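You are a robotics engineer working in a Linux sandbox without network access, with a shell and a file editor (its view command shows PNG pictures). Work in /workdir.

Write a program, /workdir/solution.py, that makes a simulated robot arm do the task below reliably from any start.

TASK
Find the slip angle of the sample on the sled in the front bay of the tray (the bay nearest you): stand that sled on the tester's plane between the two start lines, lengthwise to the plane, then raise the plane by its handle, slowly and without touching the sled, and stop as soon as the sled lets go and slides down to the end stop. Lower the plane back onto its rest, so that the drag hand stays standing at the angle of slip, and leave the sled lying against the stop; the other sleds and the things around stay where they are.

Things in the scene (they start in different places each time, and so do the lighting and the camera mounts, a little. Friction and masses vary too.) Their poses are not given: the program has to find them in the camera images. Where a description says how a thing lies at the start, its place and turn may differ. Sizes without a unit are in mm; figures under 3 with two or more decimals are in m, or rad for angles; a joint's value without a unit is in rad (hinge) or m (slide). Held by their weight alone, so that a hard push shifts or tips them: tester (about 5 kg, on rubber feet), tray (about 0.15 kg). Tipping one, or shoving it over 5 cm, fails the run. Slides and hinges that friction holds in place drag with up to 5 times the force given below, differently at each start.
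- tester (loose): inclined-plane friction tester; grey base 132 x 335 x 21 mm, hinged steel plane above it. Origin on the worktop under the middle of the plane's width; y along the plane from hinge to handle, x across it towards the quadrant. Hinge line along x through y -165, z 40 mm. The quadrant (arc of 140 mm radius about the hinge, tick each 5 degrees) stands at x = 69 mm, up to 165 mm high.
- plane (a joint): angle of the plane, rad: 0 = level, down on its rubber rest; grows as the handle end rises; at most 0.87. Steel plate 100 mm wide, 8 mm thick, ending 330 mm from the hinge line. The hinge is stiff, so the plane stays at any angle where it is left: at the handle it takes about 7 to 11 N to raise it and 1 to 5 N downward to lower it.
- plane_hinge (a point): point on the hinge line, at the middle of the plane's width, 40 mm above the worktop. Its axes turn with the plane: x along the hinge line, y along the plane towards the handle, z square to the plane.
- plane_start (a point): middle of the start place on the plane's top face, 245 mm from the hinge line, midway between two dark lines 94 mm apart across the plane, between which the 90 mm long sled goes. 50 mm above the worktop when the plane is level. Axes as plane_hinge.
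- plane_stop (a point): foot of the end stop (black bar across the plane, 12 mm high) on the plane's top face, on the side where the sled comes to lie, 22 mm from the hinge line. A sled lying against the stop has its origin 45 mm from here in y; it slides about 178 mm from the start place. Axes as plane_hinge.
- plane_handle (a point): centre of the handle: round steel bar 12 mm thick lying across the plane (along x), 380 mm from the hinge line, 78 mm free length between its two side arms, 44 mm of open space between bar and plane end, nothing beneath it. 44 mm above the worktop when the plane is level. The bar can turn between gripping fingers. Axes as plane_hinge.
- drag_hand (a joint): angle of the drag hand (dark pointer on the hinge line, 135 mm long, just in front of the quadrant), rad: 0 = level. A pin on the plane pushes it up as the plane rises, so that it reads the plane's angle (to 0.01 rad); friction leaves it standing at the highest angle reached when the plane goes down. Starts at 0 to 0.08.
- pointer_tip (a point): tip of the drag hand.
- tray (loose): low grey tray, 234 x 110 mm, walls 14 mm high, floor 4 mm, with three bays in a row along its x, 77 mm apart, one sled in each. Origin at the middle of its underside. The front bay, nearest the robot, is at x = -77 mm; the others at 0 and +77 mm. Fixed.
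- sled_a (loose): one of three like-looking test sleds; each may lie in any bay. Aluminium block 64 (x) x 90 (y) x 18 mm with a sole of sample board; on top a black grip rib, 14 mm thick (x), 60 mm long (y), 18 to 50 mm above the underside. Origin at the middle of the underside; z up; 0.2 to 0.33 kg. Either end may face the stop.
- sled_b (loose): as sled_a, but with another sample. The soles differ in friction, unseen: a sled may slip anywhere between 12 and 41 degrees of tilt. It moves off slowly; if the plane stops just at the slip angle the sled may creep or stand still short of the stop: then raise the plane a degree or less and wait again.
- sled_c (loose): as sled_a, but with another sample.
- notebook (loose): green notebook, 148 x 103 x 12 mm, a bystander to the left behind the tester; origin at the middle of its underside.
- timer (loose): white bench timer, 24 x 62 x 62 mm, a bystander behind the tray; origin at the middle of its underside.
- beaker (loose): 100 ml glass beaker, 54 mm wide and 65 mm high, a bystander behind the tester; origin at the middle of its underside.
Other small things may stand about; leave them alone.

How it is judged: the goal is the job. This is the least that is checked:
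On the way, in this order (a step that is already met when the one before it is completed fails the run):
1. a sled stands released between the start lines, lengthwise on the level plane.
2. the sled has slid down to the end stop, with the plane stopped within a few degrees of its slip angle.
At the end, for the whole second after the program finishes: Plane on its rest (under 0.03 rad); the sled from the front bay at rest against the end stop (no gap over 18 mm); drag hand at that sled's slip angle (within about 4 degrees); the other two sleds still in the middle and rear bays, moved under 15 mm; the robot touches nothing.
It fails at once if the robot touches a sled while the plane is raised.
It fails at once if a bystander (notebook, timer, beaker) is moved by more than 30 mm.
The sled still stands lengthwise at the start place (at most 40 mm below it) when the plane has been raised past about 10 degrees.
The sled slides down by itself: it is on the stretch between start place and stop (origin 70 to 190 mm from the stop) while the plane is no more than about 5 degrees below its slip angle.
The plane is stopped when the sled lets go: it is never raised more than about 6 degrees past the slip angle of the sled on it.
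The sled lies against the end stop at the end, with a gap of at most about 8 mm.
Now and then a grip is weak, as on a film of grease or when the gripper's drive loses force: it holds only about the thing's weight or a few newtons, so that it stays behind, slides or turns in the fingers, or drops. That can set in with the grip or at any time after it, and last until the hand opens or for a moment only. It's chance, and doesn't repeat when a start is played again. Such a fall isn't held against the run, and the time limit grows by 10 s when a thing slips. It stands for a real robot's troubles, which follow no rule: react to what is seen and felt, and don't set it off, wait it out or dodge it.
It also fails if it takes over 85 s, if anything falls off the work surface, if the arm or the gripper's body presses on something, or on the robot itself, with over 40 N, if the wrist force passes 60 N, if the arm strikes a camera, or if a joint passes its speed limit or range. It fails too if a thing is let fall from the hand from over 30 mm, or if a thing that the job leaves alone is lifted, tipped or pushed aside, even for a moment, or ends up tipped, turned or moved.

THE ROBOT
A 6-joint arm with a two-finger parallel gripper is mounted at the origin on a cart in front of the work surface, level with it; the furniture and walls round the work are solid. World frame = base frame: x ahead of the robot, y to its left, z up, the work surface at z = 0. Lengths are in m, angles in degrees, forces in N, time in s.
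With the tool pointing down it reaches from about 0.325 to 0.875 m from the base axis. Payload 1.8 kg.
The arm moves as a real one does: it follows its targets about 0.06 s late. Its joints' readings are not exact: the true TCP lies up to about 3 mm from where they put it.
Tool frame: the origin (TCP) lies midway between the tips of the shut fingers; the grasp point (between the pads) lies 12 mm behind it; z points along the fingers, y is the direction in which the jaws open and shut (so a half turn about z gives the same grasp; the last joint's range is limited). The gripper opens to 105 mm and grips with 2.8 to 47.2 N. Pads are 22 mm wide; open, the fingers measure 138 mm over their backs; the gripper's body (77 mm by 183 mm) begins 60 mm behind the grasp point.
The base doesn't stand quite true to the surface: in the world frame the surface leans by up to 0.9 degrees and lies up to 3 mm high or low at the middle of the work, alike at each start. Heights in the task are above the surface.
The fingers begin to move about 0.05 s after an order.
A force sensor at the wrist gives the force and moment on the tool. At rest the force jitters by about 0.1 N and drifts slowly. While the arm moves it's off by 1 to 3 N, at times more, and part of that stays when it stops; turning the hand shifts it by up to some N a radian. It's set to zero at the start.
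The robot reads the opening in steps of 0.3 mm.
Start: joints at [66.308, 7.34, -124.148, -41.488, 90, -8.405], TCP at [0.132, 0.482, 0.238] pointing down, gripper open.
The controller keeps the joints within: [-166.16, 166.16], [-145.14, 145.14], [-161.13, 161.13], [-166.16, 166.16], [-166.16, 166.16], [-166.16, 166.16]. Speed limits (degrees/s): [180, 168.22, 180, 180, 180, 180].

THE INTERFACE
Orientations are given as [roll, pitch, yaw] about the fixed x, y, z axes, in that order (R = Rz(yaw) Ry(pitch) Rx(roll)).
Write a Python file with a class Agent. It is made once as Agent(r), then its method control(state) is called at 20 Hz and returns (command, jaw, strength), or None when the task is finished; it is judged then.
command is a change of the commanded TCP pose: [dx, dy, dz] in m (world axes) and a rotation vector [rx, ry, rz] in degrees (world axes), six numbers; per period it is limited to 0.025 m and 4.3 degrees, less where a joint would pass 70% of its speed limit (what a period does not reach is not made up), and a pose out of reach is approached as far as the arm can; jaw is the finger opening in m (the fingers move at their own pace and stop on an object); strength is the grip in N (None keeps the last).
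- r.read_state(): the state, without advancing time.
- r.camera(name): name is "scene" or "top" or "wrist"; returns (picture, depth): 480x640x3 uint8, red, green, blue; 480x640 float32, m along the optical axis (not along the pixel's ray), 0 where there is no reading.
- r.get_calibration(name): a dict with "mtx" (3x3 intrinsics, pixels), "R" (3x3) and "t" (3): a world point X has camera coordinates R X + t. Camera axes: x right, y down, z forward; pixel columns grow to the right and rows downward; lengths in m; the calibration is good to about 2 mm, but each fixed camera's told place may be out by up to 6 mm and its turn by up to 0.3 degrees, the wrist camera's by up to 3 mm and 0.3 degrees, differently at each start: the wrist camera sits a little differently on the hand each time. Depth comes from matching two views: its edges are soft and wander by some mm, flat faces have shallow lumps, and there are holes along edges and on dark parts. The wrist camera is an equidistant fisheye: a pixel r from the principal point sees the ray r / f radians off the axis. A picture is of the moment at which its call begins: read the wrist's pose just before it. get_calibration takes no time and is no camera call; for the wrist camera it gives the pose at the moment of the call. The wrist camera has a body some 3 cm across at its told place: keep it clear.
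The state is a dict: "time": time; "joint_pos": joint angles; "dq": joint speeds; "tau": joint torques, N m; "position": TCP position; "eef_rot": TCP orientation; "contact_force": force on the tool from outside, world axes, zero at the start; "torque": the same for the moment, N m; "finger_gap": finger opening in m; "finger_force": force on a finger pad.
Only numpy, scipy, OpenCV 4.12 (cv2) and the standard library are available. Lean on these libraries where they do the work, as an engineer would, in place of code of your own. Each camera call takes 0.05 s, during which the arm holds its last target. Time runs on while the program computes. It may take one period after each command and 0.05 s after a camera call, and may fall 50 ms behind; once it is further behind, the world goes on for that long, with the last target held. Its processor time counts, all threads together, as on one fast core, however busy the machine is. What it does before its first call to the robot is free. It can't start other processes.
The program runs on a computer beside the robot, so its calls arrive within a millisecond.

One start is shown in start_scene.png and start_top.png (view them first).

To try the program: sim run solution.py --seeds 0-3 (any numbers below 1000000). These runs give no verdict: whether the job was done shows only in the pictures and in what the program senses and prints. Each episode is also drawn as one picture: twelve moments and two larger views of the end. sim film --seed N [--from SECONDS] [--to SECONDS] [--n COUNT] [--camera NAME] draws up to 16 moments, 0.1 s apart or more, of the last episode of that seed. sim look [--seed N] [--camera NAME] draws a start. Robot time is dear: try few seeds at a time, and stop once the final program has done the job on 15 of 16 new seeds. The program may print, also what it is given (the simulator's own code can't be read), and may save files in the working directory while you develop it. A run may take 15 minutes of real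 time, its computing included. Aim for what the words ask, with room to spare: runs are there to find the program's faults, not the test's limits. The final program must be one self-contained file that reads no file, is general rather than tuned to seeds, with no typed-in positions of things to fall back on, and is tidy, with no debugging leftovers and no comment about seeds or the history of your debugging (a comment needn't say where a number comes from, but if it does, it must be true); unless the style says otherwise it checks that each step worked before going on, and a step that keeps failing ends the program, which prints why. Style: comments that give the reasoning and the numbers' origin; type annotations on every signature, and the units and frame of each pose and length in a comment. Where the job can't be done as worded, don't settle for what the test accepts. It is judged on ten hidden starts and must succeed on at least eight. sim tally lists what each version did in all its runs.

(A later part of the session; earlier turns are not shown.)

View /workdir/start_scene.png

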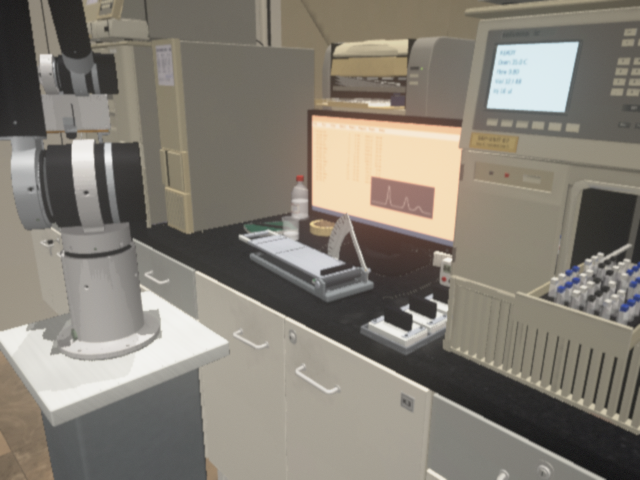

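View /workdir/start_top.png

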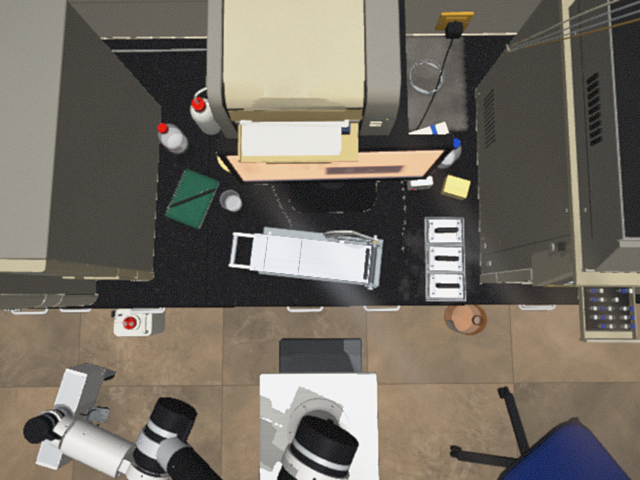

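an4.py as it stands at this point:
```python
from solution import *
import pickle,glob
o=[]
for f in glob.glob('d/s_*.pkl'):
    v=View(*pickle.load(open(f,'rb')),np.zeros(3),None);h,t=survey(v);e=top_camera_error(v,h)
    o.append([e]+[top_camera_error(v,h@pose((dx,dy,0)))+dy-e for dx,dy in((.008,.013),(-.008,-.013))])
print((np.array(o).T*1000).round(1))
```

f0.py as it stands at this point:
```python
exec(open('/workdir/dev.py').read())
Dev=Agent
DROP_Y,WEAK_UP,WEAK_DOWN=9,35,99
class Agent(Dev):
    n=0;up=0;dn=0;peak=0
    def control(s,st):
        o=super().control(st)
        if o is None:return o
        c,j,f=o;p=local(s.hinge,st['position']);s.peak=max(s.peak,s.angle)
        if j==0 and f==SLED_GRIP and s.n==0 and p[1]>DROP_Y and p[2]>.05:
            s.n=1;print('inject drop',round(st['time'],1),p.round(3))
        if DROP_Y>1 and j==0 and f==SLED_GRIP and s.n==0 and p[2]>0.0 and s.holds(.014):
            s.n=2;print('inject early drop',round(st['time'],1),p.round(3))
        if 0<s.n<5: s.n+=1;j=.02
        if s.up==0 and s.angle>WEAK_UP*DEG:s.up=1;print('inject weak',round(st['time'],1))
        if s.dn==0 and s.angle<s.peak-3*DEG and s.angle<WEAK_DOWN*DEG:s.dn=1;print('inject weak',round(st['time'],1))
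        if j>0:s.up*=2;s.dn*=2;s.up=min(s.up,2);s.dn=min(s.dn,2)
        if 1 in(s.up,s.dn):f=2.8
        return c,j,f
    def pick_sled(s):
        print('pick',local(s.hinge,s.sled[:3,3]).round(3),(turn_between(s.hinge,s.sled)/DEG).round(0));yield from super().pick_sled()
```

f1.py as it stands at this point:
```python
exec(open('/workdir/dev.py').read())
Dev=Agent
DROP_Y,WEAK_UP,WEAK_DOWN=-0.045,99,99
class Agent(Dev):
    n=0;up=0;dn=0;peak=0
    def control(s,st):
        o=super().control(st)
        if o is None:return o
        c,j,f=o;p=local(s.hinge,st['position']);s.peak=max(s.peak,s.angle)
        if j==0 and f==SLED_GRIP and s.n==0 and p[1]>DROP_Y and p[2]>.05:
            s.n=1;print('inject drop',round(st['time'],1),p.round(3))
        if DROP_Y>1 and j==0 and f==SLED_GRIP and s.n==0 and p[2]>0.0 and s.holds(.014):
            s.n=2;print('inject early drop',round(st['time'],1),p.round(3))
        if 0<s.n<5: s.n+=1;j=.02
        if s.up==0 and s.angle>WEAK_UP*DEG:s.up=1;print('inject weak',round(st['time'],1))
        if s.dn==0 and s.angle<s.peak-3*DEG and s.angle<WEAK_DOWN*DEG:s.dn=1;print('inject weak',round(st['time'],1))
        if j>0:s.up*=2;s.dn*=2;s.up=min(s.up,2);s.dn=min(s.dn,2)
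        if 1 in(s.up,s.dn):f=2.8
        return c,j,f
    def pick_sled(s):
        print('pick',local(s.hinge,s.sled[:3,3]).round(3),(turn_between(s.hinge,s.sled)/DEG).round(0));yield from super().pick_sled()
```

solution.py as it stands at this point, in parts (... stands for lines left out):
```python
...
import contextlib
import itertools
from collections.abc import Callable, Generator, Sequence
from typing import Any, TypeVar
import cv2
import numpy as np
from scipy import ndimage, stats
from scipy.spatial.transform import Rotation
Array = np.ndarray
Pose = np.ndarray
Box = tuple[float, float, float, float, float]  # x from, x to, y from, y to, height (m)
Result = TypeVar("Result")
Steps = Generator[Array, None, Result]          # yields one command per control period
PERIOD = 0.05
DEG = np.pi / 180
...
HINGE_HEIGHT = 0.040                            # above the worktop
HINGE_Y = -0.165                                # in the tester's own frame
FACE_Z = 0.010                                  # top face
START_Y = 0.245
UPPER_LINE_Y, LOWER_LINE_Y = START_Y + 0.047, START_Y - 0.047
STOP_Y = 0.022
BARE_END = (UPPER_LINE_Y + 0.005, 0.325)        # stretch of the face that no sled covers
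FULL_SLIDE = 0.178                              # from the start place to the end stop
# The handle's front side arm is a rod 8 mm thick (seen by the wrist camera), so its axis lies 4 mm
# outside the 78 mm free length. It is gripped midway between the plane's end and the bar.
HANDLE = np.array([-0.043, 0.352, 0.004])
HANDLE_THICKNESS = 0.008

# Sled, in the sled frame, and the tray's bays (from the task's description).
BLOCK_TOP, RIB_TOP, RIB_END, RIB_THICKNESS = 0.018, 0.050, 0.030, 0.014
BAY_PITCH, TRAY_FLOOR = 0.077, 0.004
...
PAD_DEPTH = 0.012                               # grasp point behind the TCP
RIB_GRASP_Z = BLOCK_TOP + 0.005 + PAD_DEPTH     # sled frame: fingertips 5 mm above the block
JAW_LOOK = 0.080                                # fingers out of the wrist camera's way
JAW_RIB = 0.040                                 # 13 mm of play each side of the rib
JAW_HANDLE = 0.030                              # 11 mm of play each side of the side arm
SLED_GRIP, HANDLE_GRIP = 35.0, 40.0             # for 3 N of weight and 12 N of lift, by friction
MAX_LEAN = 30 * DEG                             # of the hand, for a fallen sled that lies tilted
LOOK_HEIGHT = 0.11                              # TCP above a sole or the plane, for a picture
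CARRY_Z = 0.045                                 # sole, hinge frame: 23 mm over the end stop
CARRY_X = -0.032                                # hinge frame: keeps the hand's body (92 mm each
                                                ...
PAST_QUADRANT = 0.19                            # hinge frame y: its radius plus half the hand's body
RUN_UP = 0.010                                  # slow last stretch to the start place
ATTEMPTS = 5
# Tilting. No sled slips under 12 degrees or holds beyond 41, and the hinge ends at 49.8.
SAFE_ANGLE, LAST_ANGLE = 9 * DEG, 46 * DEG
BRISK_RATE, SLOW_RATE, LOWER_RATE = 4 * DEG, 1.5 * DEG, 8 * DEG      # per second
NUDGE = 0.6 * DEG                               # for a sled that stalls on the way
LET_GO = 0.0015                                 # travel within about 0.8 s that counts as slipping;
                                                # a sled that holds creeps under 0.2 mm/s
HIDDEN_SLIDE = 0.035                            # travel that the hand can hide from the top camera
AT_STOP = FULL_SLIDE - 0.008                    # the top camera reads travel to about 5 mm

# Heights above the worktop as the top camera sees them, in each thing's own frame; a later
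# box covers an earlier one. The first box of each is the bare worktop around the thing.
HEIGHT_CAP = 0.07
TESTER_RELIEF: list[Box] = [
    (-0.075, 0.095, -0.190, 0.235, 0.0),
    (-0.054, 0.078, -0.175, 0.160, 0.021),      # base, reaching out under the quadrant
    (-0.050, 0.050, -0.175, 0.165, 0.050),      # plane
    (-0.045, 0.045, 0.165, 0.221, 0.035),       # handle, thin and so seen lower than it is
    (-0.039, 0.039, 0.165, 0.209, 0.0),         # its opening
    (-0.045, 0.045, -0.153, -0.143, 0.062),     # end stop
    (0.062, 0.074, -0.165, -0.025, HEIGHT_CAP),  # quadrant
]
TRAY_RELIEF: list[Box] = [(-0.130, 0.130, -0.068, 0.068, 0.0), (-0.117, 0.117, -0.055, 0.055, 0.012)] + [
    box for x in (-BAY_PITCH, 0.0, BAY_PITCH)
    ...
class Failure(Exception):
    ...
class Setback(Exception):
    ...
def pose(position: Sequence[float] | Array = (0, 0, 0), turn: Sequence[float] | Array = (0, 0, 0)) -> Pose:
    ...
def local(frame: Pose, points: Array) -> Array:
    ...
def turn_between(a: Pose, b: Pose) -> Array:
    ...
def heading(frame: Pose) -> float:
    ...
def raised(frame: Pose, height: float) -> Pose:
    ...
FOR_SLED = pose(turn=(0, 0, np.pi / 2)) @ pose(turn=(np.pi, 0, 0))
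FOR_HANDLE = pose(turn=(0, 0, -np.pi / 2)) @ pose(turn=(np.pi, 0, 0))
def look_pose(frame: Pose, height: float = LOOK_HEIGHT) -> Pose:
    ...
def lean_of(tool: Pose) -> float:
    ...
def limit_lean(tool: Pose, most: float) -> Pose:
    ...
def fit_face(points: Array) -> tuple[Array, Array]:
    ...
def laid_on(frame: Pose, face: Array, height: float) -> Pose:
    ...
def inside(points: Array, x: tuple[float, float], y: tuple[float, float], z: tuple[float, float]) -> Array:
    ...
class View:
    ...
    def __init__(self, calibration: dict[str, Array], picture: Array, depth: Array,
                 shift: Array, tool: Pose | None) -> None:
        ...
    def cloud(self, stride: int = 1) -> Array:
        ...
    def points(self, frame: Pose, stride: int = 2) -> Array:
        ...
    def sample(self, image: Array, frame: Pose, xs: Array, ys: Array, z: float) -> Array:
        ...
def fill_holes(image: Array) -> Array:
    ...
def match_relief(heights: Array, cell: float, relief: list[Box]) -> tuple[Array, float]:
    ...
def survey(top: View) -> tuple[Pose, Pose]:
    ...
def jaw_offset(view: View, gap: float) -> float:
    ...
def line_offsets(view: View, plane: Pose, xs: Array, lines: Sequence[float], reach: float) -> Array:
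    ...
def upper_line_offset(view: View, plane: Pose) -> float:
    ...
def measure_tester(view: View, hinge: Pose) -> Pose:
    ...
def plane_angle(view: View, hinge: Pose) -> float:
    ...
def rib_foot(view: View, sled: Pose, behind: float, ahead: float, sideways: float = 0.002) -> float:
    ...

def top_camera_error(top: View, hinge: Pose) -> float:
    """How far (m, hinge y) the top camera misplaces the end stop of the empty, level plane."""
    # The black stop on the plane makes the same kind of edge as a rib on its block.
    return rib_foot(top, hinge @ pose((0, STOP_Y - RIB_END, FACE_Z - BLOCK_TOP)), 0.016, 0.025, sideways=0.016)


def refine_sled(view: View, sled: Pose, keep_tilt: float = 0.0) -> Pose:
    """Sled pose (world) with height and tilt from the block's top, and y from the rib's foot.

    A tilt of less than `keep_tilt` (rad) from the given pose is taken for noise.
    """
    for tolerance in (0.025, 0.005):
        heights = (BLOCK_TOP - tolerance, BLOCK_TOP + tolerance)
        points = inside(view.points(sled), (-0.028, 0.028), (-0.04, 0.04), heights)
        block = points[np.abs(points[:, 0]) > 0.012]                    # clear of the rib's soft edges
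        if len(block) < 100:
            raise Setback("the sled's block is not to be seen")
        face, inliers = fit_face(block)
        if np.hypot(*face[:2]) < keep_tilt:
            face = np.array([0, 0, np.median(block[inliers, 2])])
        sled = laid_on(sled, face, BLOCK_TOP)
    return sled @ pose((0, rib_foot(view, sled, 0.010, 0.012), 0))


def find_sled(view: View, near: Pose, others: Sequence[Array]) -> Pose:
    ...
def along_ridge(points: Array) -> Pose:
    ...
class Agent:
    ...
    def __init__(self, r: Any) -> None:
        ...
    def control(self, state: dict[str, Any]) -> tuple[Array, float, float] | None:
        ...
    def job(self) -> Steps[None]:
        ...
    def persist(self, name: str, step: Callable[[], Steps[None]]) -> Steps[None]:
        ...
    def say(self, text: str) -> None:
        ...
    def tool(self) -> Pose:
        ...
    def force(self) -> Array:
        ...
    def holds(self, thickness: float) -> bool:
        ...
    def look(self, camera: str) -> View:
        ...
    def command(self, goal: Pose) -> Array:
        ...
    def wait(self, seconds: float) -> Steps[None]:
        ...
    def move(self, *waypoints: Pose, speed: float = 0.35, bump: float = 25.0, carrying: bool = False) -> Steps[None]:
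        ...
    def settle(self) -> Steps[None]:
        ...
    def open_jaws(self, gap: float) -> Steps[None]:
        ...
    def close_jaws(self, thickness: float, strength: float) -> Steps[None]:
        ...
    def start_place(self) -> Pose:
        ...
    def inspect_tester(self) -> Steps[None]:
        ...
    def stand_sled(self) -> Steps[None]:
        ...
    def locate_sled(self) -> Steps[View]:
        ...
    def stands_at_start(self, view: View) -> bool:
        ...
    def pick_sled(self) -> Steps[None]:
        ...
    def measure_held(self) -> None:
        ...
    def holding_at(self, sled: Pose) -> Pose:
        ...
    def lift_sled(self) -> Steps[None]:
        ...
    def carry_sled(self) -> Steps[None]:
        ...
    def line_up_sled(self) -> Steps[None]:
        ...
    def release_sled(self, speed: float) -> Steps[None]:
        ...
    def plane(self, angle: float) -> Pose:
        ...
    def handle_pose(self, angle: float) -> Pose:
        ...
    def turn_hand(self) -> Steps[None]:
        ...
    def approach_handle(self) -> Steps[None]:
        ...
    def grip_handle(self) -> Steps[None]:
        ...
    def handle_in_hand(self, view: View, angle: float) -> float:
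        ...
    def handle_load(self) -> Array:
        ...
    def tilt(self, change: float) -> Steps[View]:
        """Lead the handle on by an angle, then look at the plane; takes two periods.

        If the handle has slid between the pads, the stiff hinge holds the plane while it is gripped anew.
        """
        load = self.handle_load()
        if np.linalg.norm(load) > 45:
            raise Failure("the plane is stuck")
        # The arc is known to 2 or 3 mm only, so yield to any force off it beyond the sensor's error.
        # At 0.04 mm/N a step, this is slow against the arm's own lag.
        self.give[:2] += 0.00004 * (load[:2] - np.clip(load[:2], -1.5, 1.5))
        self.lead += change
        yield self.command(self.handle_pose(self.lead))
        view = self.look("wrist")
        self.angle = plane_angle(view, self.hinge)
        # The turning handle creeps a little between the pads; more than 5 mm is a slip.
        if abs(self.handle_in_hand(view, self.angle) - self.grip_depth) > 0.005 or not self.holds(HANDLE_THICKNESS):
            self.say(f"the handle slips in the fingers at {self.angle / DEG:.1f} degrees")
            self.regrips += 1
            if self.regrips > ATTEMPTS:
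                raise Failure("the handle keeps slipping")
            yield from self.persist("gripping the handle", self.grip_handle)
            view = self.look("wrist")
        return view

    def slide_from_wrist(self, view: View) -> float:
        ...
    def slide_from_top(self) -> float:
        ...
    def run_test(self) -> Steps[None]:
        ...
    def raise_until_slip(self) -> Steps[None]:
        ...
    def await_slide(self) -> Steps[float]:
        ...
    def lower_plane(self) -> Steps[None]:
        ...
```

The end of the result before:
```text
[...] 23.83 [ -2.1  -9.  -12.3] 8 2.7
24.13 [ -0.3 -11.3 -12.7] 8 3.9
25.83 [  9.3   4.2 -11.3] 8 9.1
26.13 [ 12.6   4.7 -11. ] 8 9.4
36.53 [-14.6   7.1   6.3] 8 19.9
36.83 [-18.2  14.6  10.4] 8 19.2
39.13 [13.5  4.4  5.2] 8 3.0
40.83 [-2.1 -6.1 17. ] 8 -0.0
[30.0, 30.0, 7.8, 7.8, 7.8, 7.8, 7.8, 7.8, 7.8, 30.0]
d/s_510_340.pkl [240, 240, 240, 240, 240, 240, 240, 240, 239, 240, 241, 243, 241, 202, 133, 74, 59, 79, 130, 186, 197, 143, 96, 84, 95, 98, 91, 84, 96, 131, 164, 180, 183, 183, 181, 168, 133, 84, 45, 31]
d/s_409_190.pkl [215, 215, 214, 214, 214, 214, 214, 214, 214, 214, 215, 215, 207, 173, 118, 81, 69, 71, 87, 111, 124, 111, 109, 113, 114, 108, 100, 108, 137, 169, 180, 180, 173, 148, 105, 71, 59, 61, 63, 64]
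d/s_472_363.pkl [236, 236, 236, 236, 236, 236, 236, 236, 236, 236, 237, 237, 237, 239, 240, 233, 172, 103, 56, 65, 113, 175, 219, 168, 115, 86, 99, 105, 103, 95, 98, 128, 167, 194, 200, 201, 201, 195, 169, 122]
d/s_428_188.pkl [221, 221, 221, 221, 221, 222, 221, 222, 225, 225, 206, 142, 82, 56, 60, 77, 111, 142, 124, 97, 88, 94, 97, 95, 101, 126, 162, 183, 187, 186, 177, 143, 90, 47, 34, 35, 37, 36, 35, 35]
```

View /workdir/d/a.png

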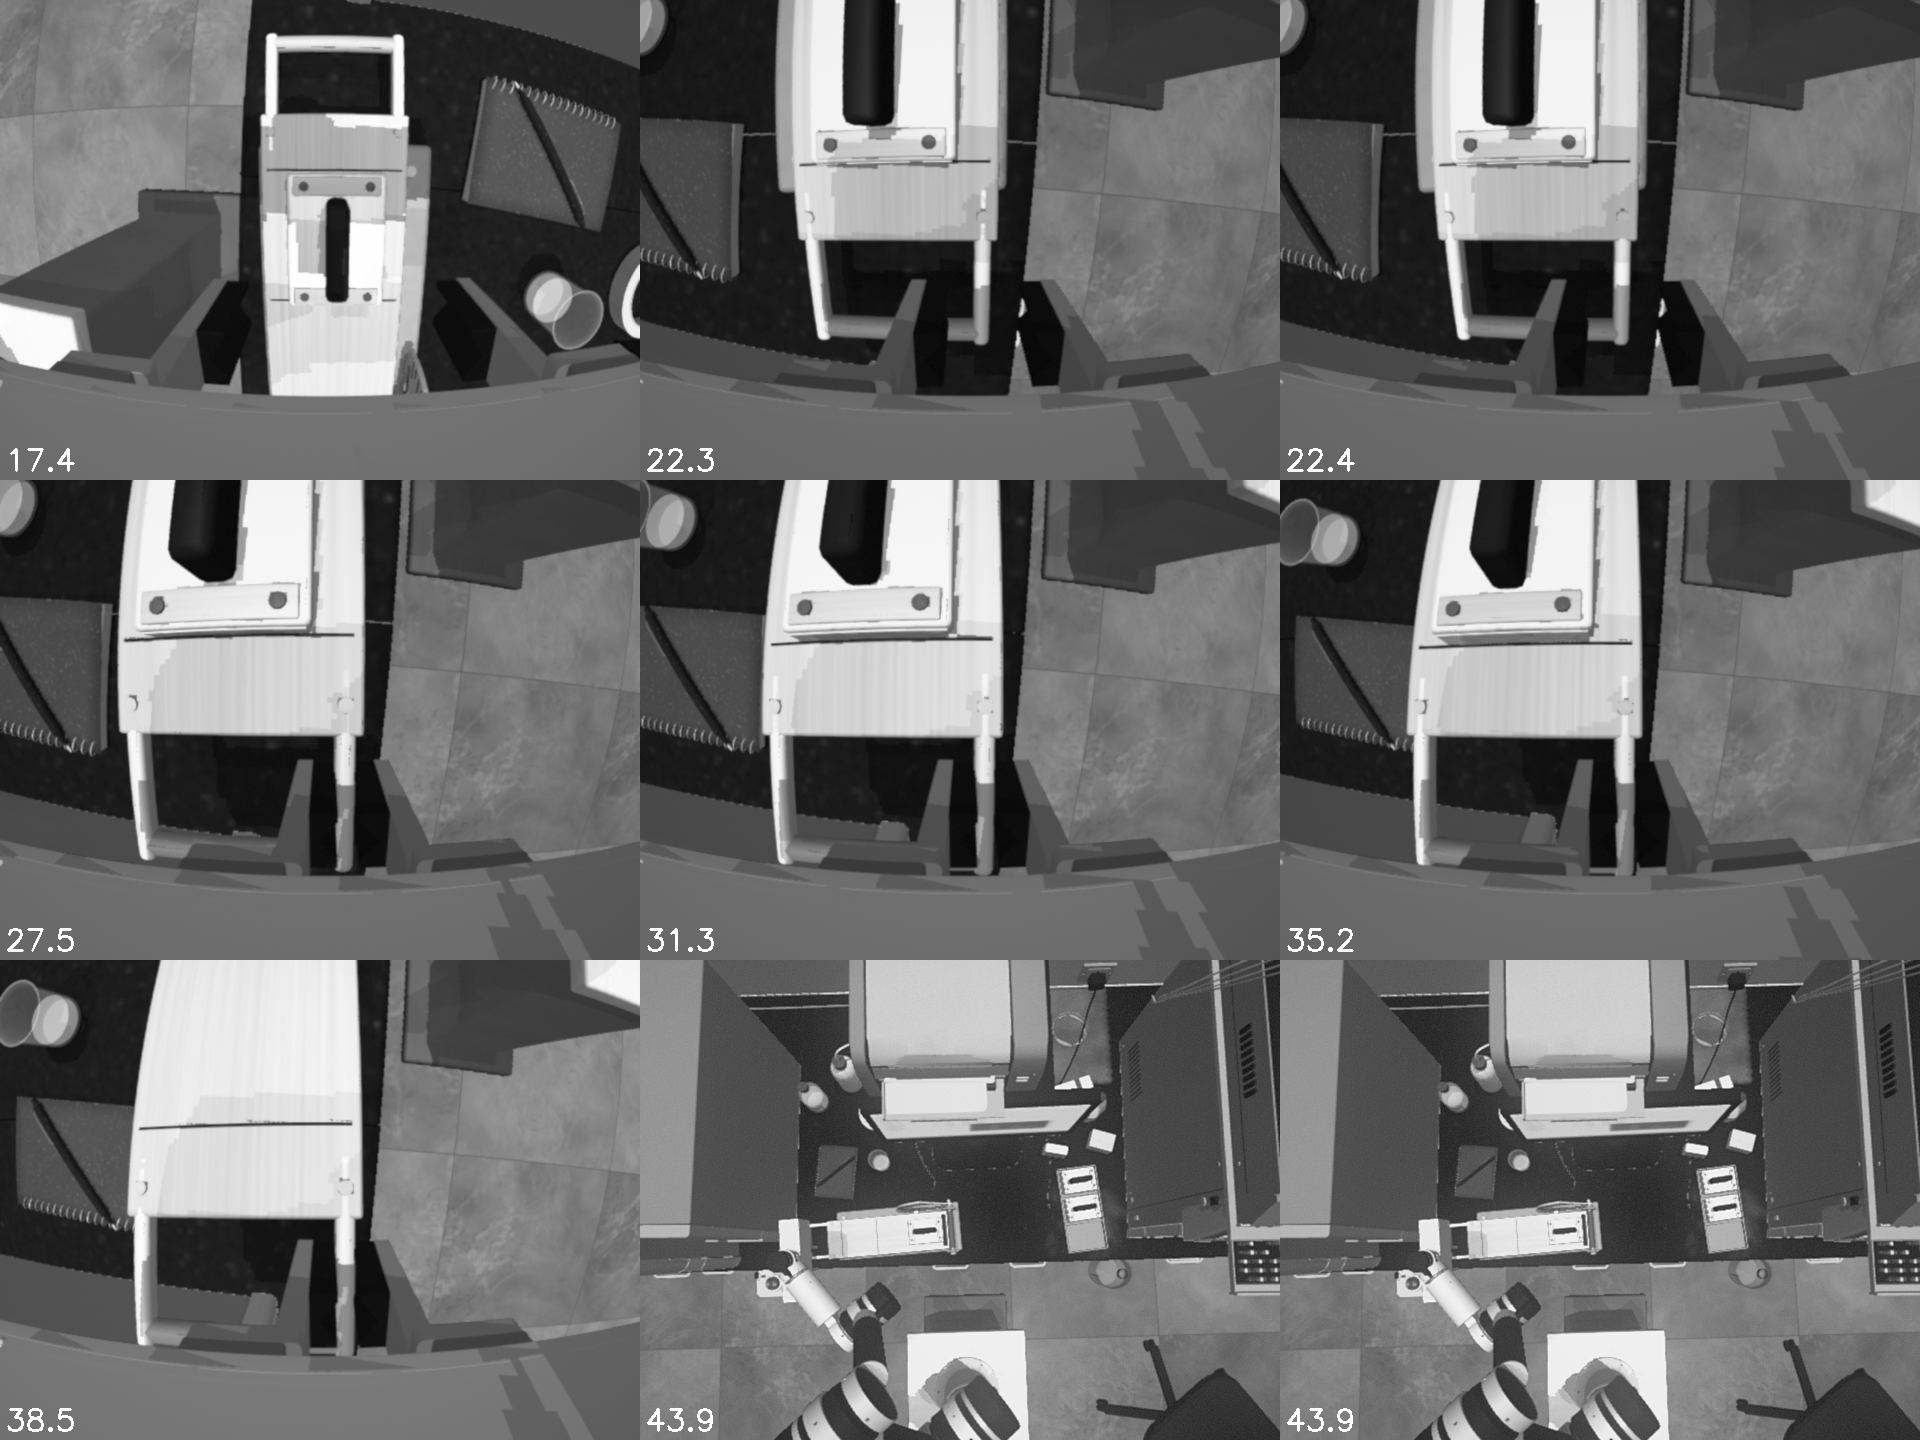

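```bash
cd /workdir; python3 - <<'E'
s=open('solution.py').read()
def rep(a,b):
    global s
    assert s.count(a)==1,a
    s=s.replace(a,b)
def span(a,b,new):
    global s
    i=s.index(a);j=s.index(b,i);s=s[:i]+new+s[j:]
span("    # The black stop on the plane makes","\n\ndef refine_sled",'''    # From the bare steel to the black stop is the steepest fall in brightness thereabouts.
    offsets = np.arange(0.022, -0.022, -0.0005)
    profile = top.sample(top.grey, hinge, np.arange(-0.03, 0.03, 0.002), STOP_Y + offsets, FACE_Z).mean(axis=1)
    return float(offsets[ndimage.gaussian_filter1d(profile, 4, order=1).argmin()])
''')
rep("is a rod 8 mm thick (seen by the wrist camera), so its axis lies 4 mm","is 8 mm thick (as the jaws read it), so its middle lies 4 mm")
rep("reads travel to about 5 mm","reads travel to about 7 mm")
rep("The turning handle creeps a little between the pads; more than 5 mm is a slip.","The turning handle creeps some mm between the pads; half-way to the fingertips is a slip.")
rep("self.grip_depth) > 0.005 or not self.holds(HANDLE_THICKNESS):","self.grip_depth) > PAD_DEPTH / 2 or not self.holds(HANDLE_THICKNESS):")
rep("        if abs(self.handle_in_hand(view, self.angle) - self.grip_depth) > PAD_DEPTH / 2 or","        slid = abs(self.handle_in_hand(view, self.angle) - self.grip_depth)\n        if slid > PAD_DEPTH / 2 or")
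open('solution.py','w').write(s)
d=open('dev.py').read()
d+='''    def tilt(s,c):
        v=yield from super().tilt(c)
        P=inside(v.points(s.plane(s.angle),4),(-.035,.035),(.297,.325),(.005,.015))
        if len(P)>30: s.rolls=getattr(s,'rolls',[])+[np.degrees(fit_face(P)[0][0])]
        return v
    def job(s):
        yield from super().job()
        v=s.look('wrist');P=inside(v.points(s.hinge),(-.075,.075),(.2,.32),(.006,.014))
        r=np.array(s.rolls);ld=np.array([l['load'] for l in s.L if l['lead']!=0])
        print('tester shift x,y mm',round(np.percentile(P[:,0],[3,97]).mean()*1000,1),round(upper_line_offset(v,s.hinge)*1000,1),'roll range',np.ptp(r).round(2),'load max',abs(ld).max(0).round(0),'creep',round(max(e[5] for e in s.E),1))
'''
open('dev.py','w').write(d)
E
python3 an4.py; sim run dev.py --seeds 2; sed "s/@@/9e-1,33,20/" fault_t.py > f0.py;  sim run f0.py --seeds 6; sed "s/@@/9e-1,3,3/" fault_t.py > f1.py;  sim run f1.py --seeds 8
```

```text
[[  0.5   1.    1.    1.5  -4.    4.   -0.5   2.    1.    6.    1.    3.
    2.    0.5   2.    1.5   4.5   2.    1.    2.5   2.    3.  -15.5   2.5
   -1.   -1.5   2.    4.    3.5   1.5   1. ]
 [ -0.5  -0.5  -0.    0.5  -0.5  -0.   -0.   -0.5  -0.   -0.    0.5  -0.5
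   -0.5  -0.   -0.5  -0.   -0.   -0.5  -0.   -0.   -0.   -0.5  24.   -0.5
   -0.5  -0.   -0.   -0.    0.5  -0.   -0. ]
 [  0.    0.    0.    0.    0.    0.5   0.    0.5   0.5   0.    0.    0.
    0.5   0.    0.5   0.5   0.    0.    0.    0.    0.    0.5   0.5   0.
    0.5   0.    0.5   0.    0.5   0.5  -0.5]]
seed 2: ran (59.81 s, 0.41 s of it while the program computed)
  peaks (forces smoothed over 0.04 s; joint_speed as a share of its limit): {'wrist_N': 19.58, 'joint_speed': 0.45}
  printed:
     17.1 s  the sled stands +0.2 mm along and +0.5 mm across from the start place
     48.1 s  the sled moves at 37.4 degrees
     58.4 s  done: the slip angle is 37.6 degrees
    tester shift x,y mm -1.2 0.0 roll range 0.54 load max [16. 13. 15.] creep 4.2
    /workdir/d/r443_-62.pkl wrist_err 0.8 top [-0.5 -3.   0.1]
seed 2 drawn, picture: /workdir/pics/film_58_2.png
1 run
seed 6: ran (64.45 s, 0.6 s of it while the program computed)
  peaks (forces smoothed over 0.04 s; joint_speed as a share of its limit): {'wrist_N': 22.78, 'joint_speed': 0.45}
  printed:
    pick [-0.015 -0.233 -0.04 ] [-0.  0.  0.]
     16.9 s  the sled stands +0.4 mm along and +0.7 mm across from the start place
    inject weak 44.7
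     45.2 s  the handle slips in the fingers at 33.1 degrees
     50.2 s  the sled moves at 36.1 degrees
    inject weak 55.5
     56.0 s  the handle slips in the fingers at 17.0 degrees
     63.0 s  done: the slip angle is 36.2 degrees
    tester shift x,y mm -0.4 -0.2 roll range 0.99 load max [18. 13. 17.] creep 5.8
    /workdir/d/r452_-80.pkl wrist_err 1.3 top [ 0.1  2.5 -0. ]
seed 6 drawn, picture: /workdir/pics/film_59_6.png
1 run
seed 8: ran (48.7 s, 0.45 s of it while the program computed)
  peaks (forces smoothed over 0.04 s; joint_speed as a share of its limit): {'wrist_N': 30.75, 'joint_speed': 0.45}
  printed:
    pick [-0.086 -0.266 -0.039] [  0.   0. -10.]
     16.7 s  the sled stands -0.2 mm along and +1.0 mm across from the start place
    inject weak 24.8
     25.1 s  the handle slips in the fingers at 3.6 degrees
     36.1 s  the sled moves at 19.1 degrees
    inject weak 41.2
     43.5 s  the handle slips in the fingers at 0.0 degrees
     47.3 s  done: the slip angle is 19.3 degrees
    tester shift x,y mm -1.1 0.0 roll range 0.62 load max [23. 18. 20.] creep 2.2
    /workdir/d/r479_21.pkl wrist_err -0.6 top [-0.2  2.  -0. ]
seed 8 drawn, picture: /workdir/pics/film_60_8.png
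1 run
```

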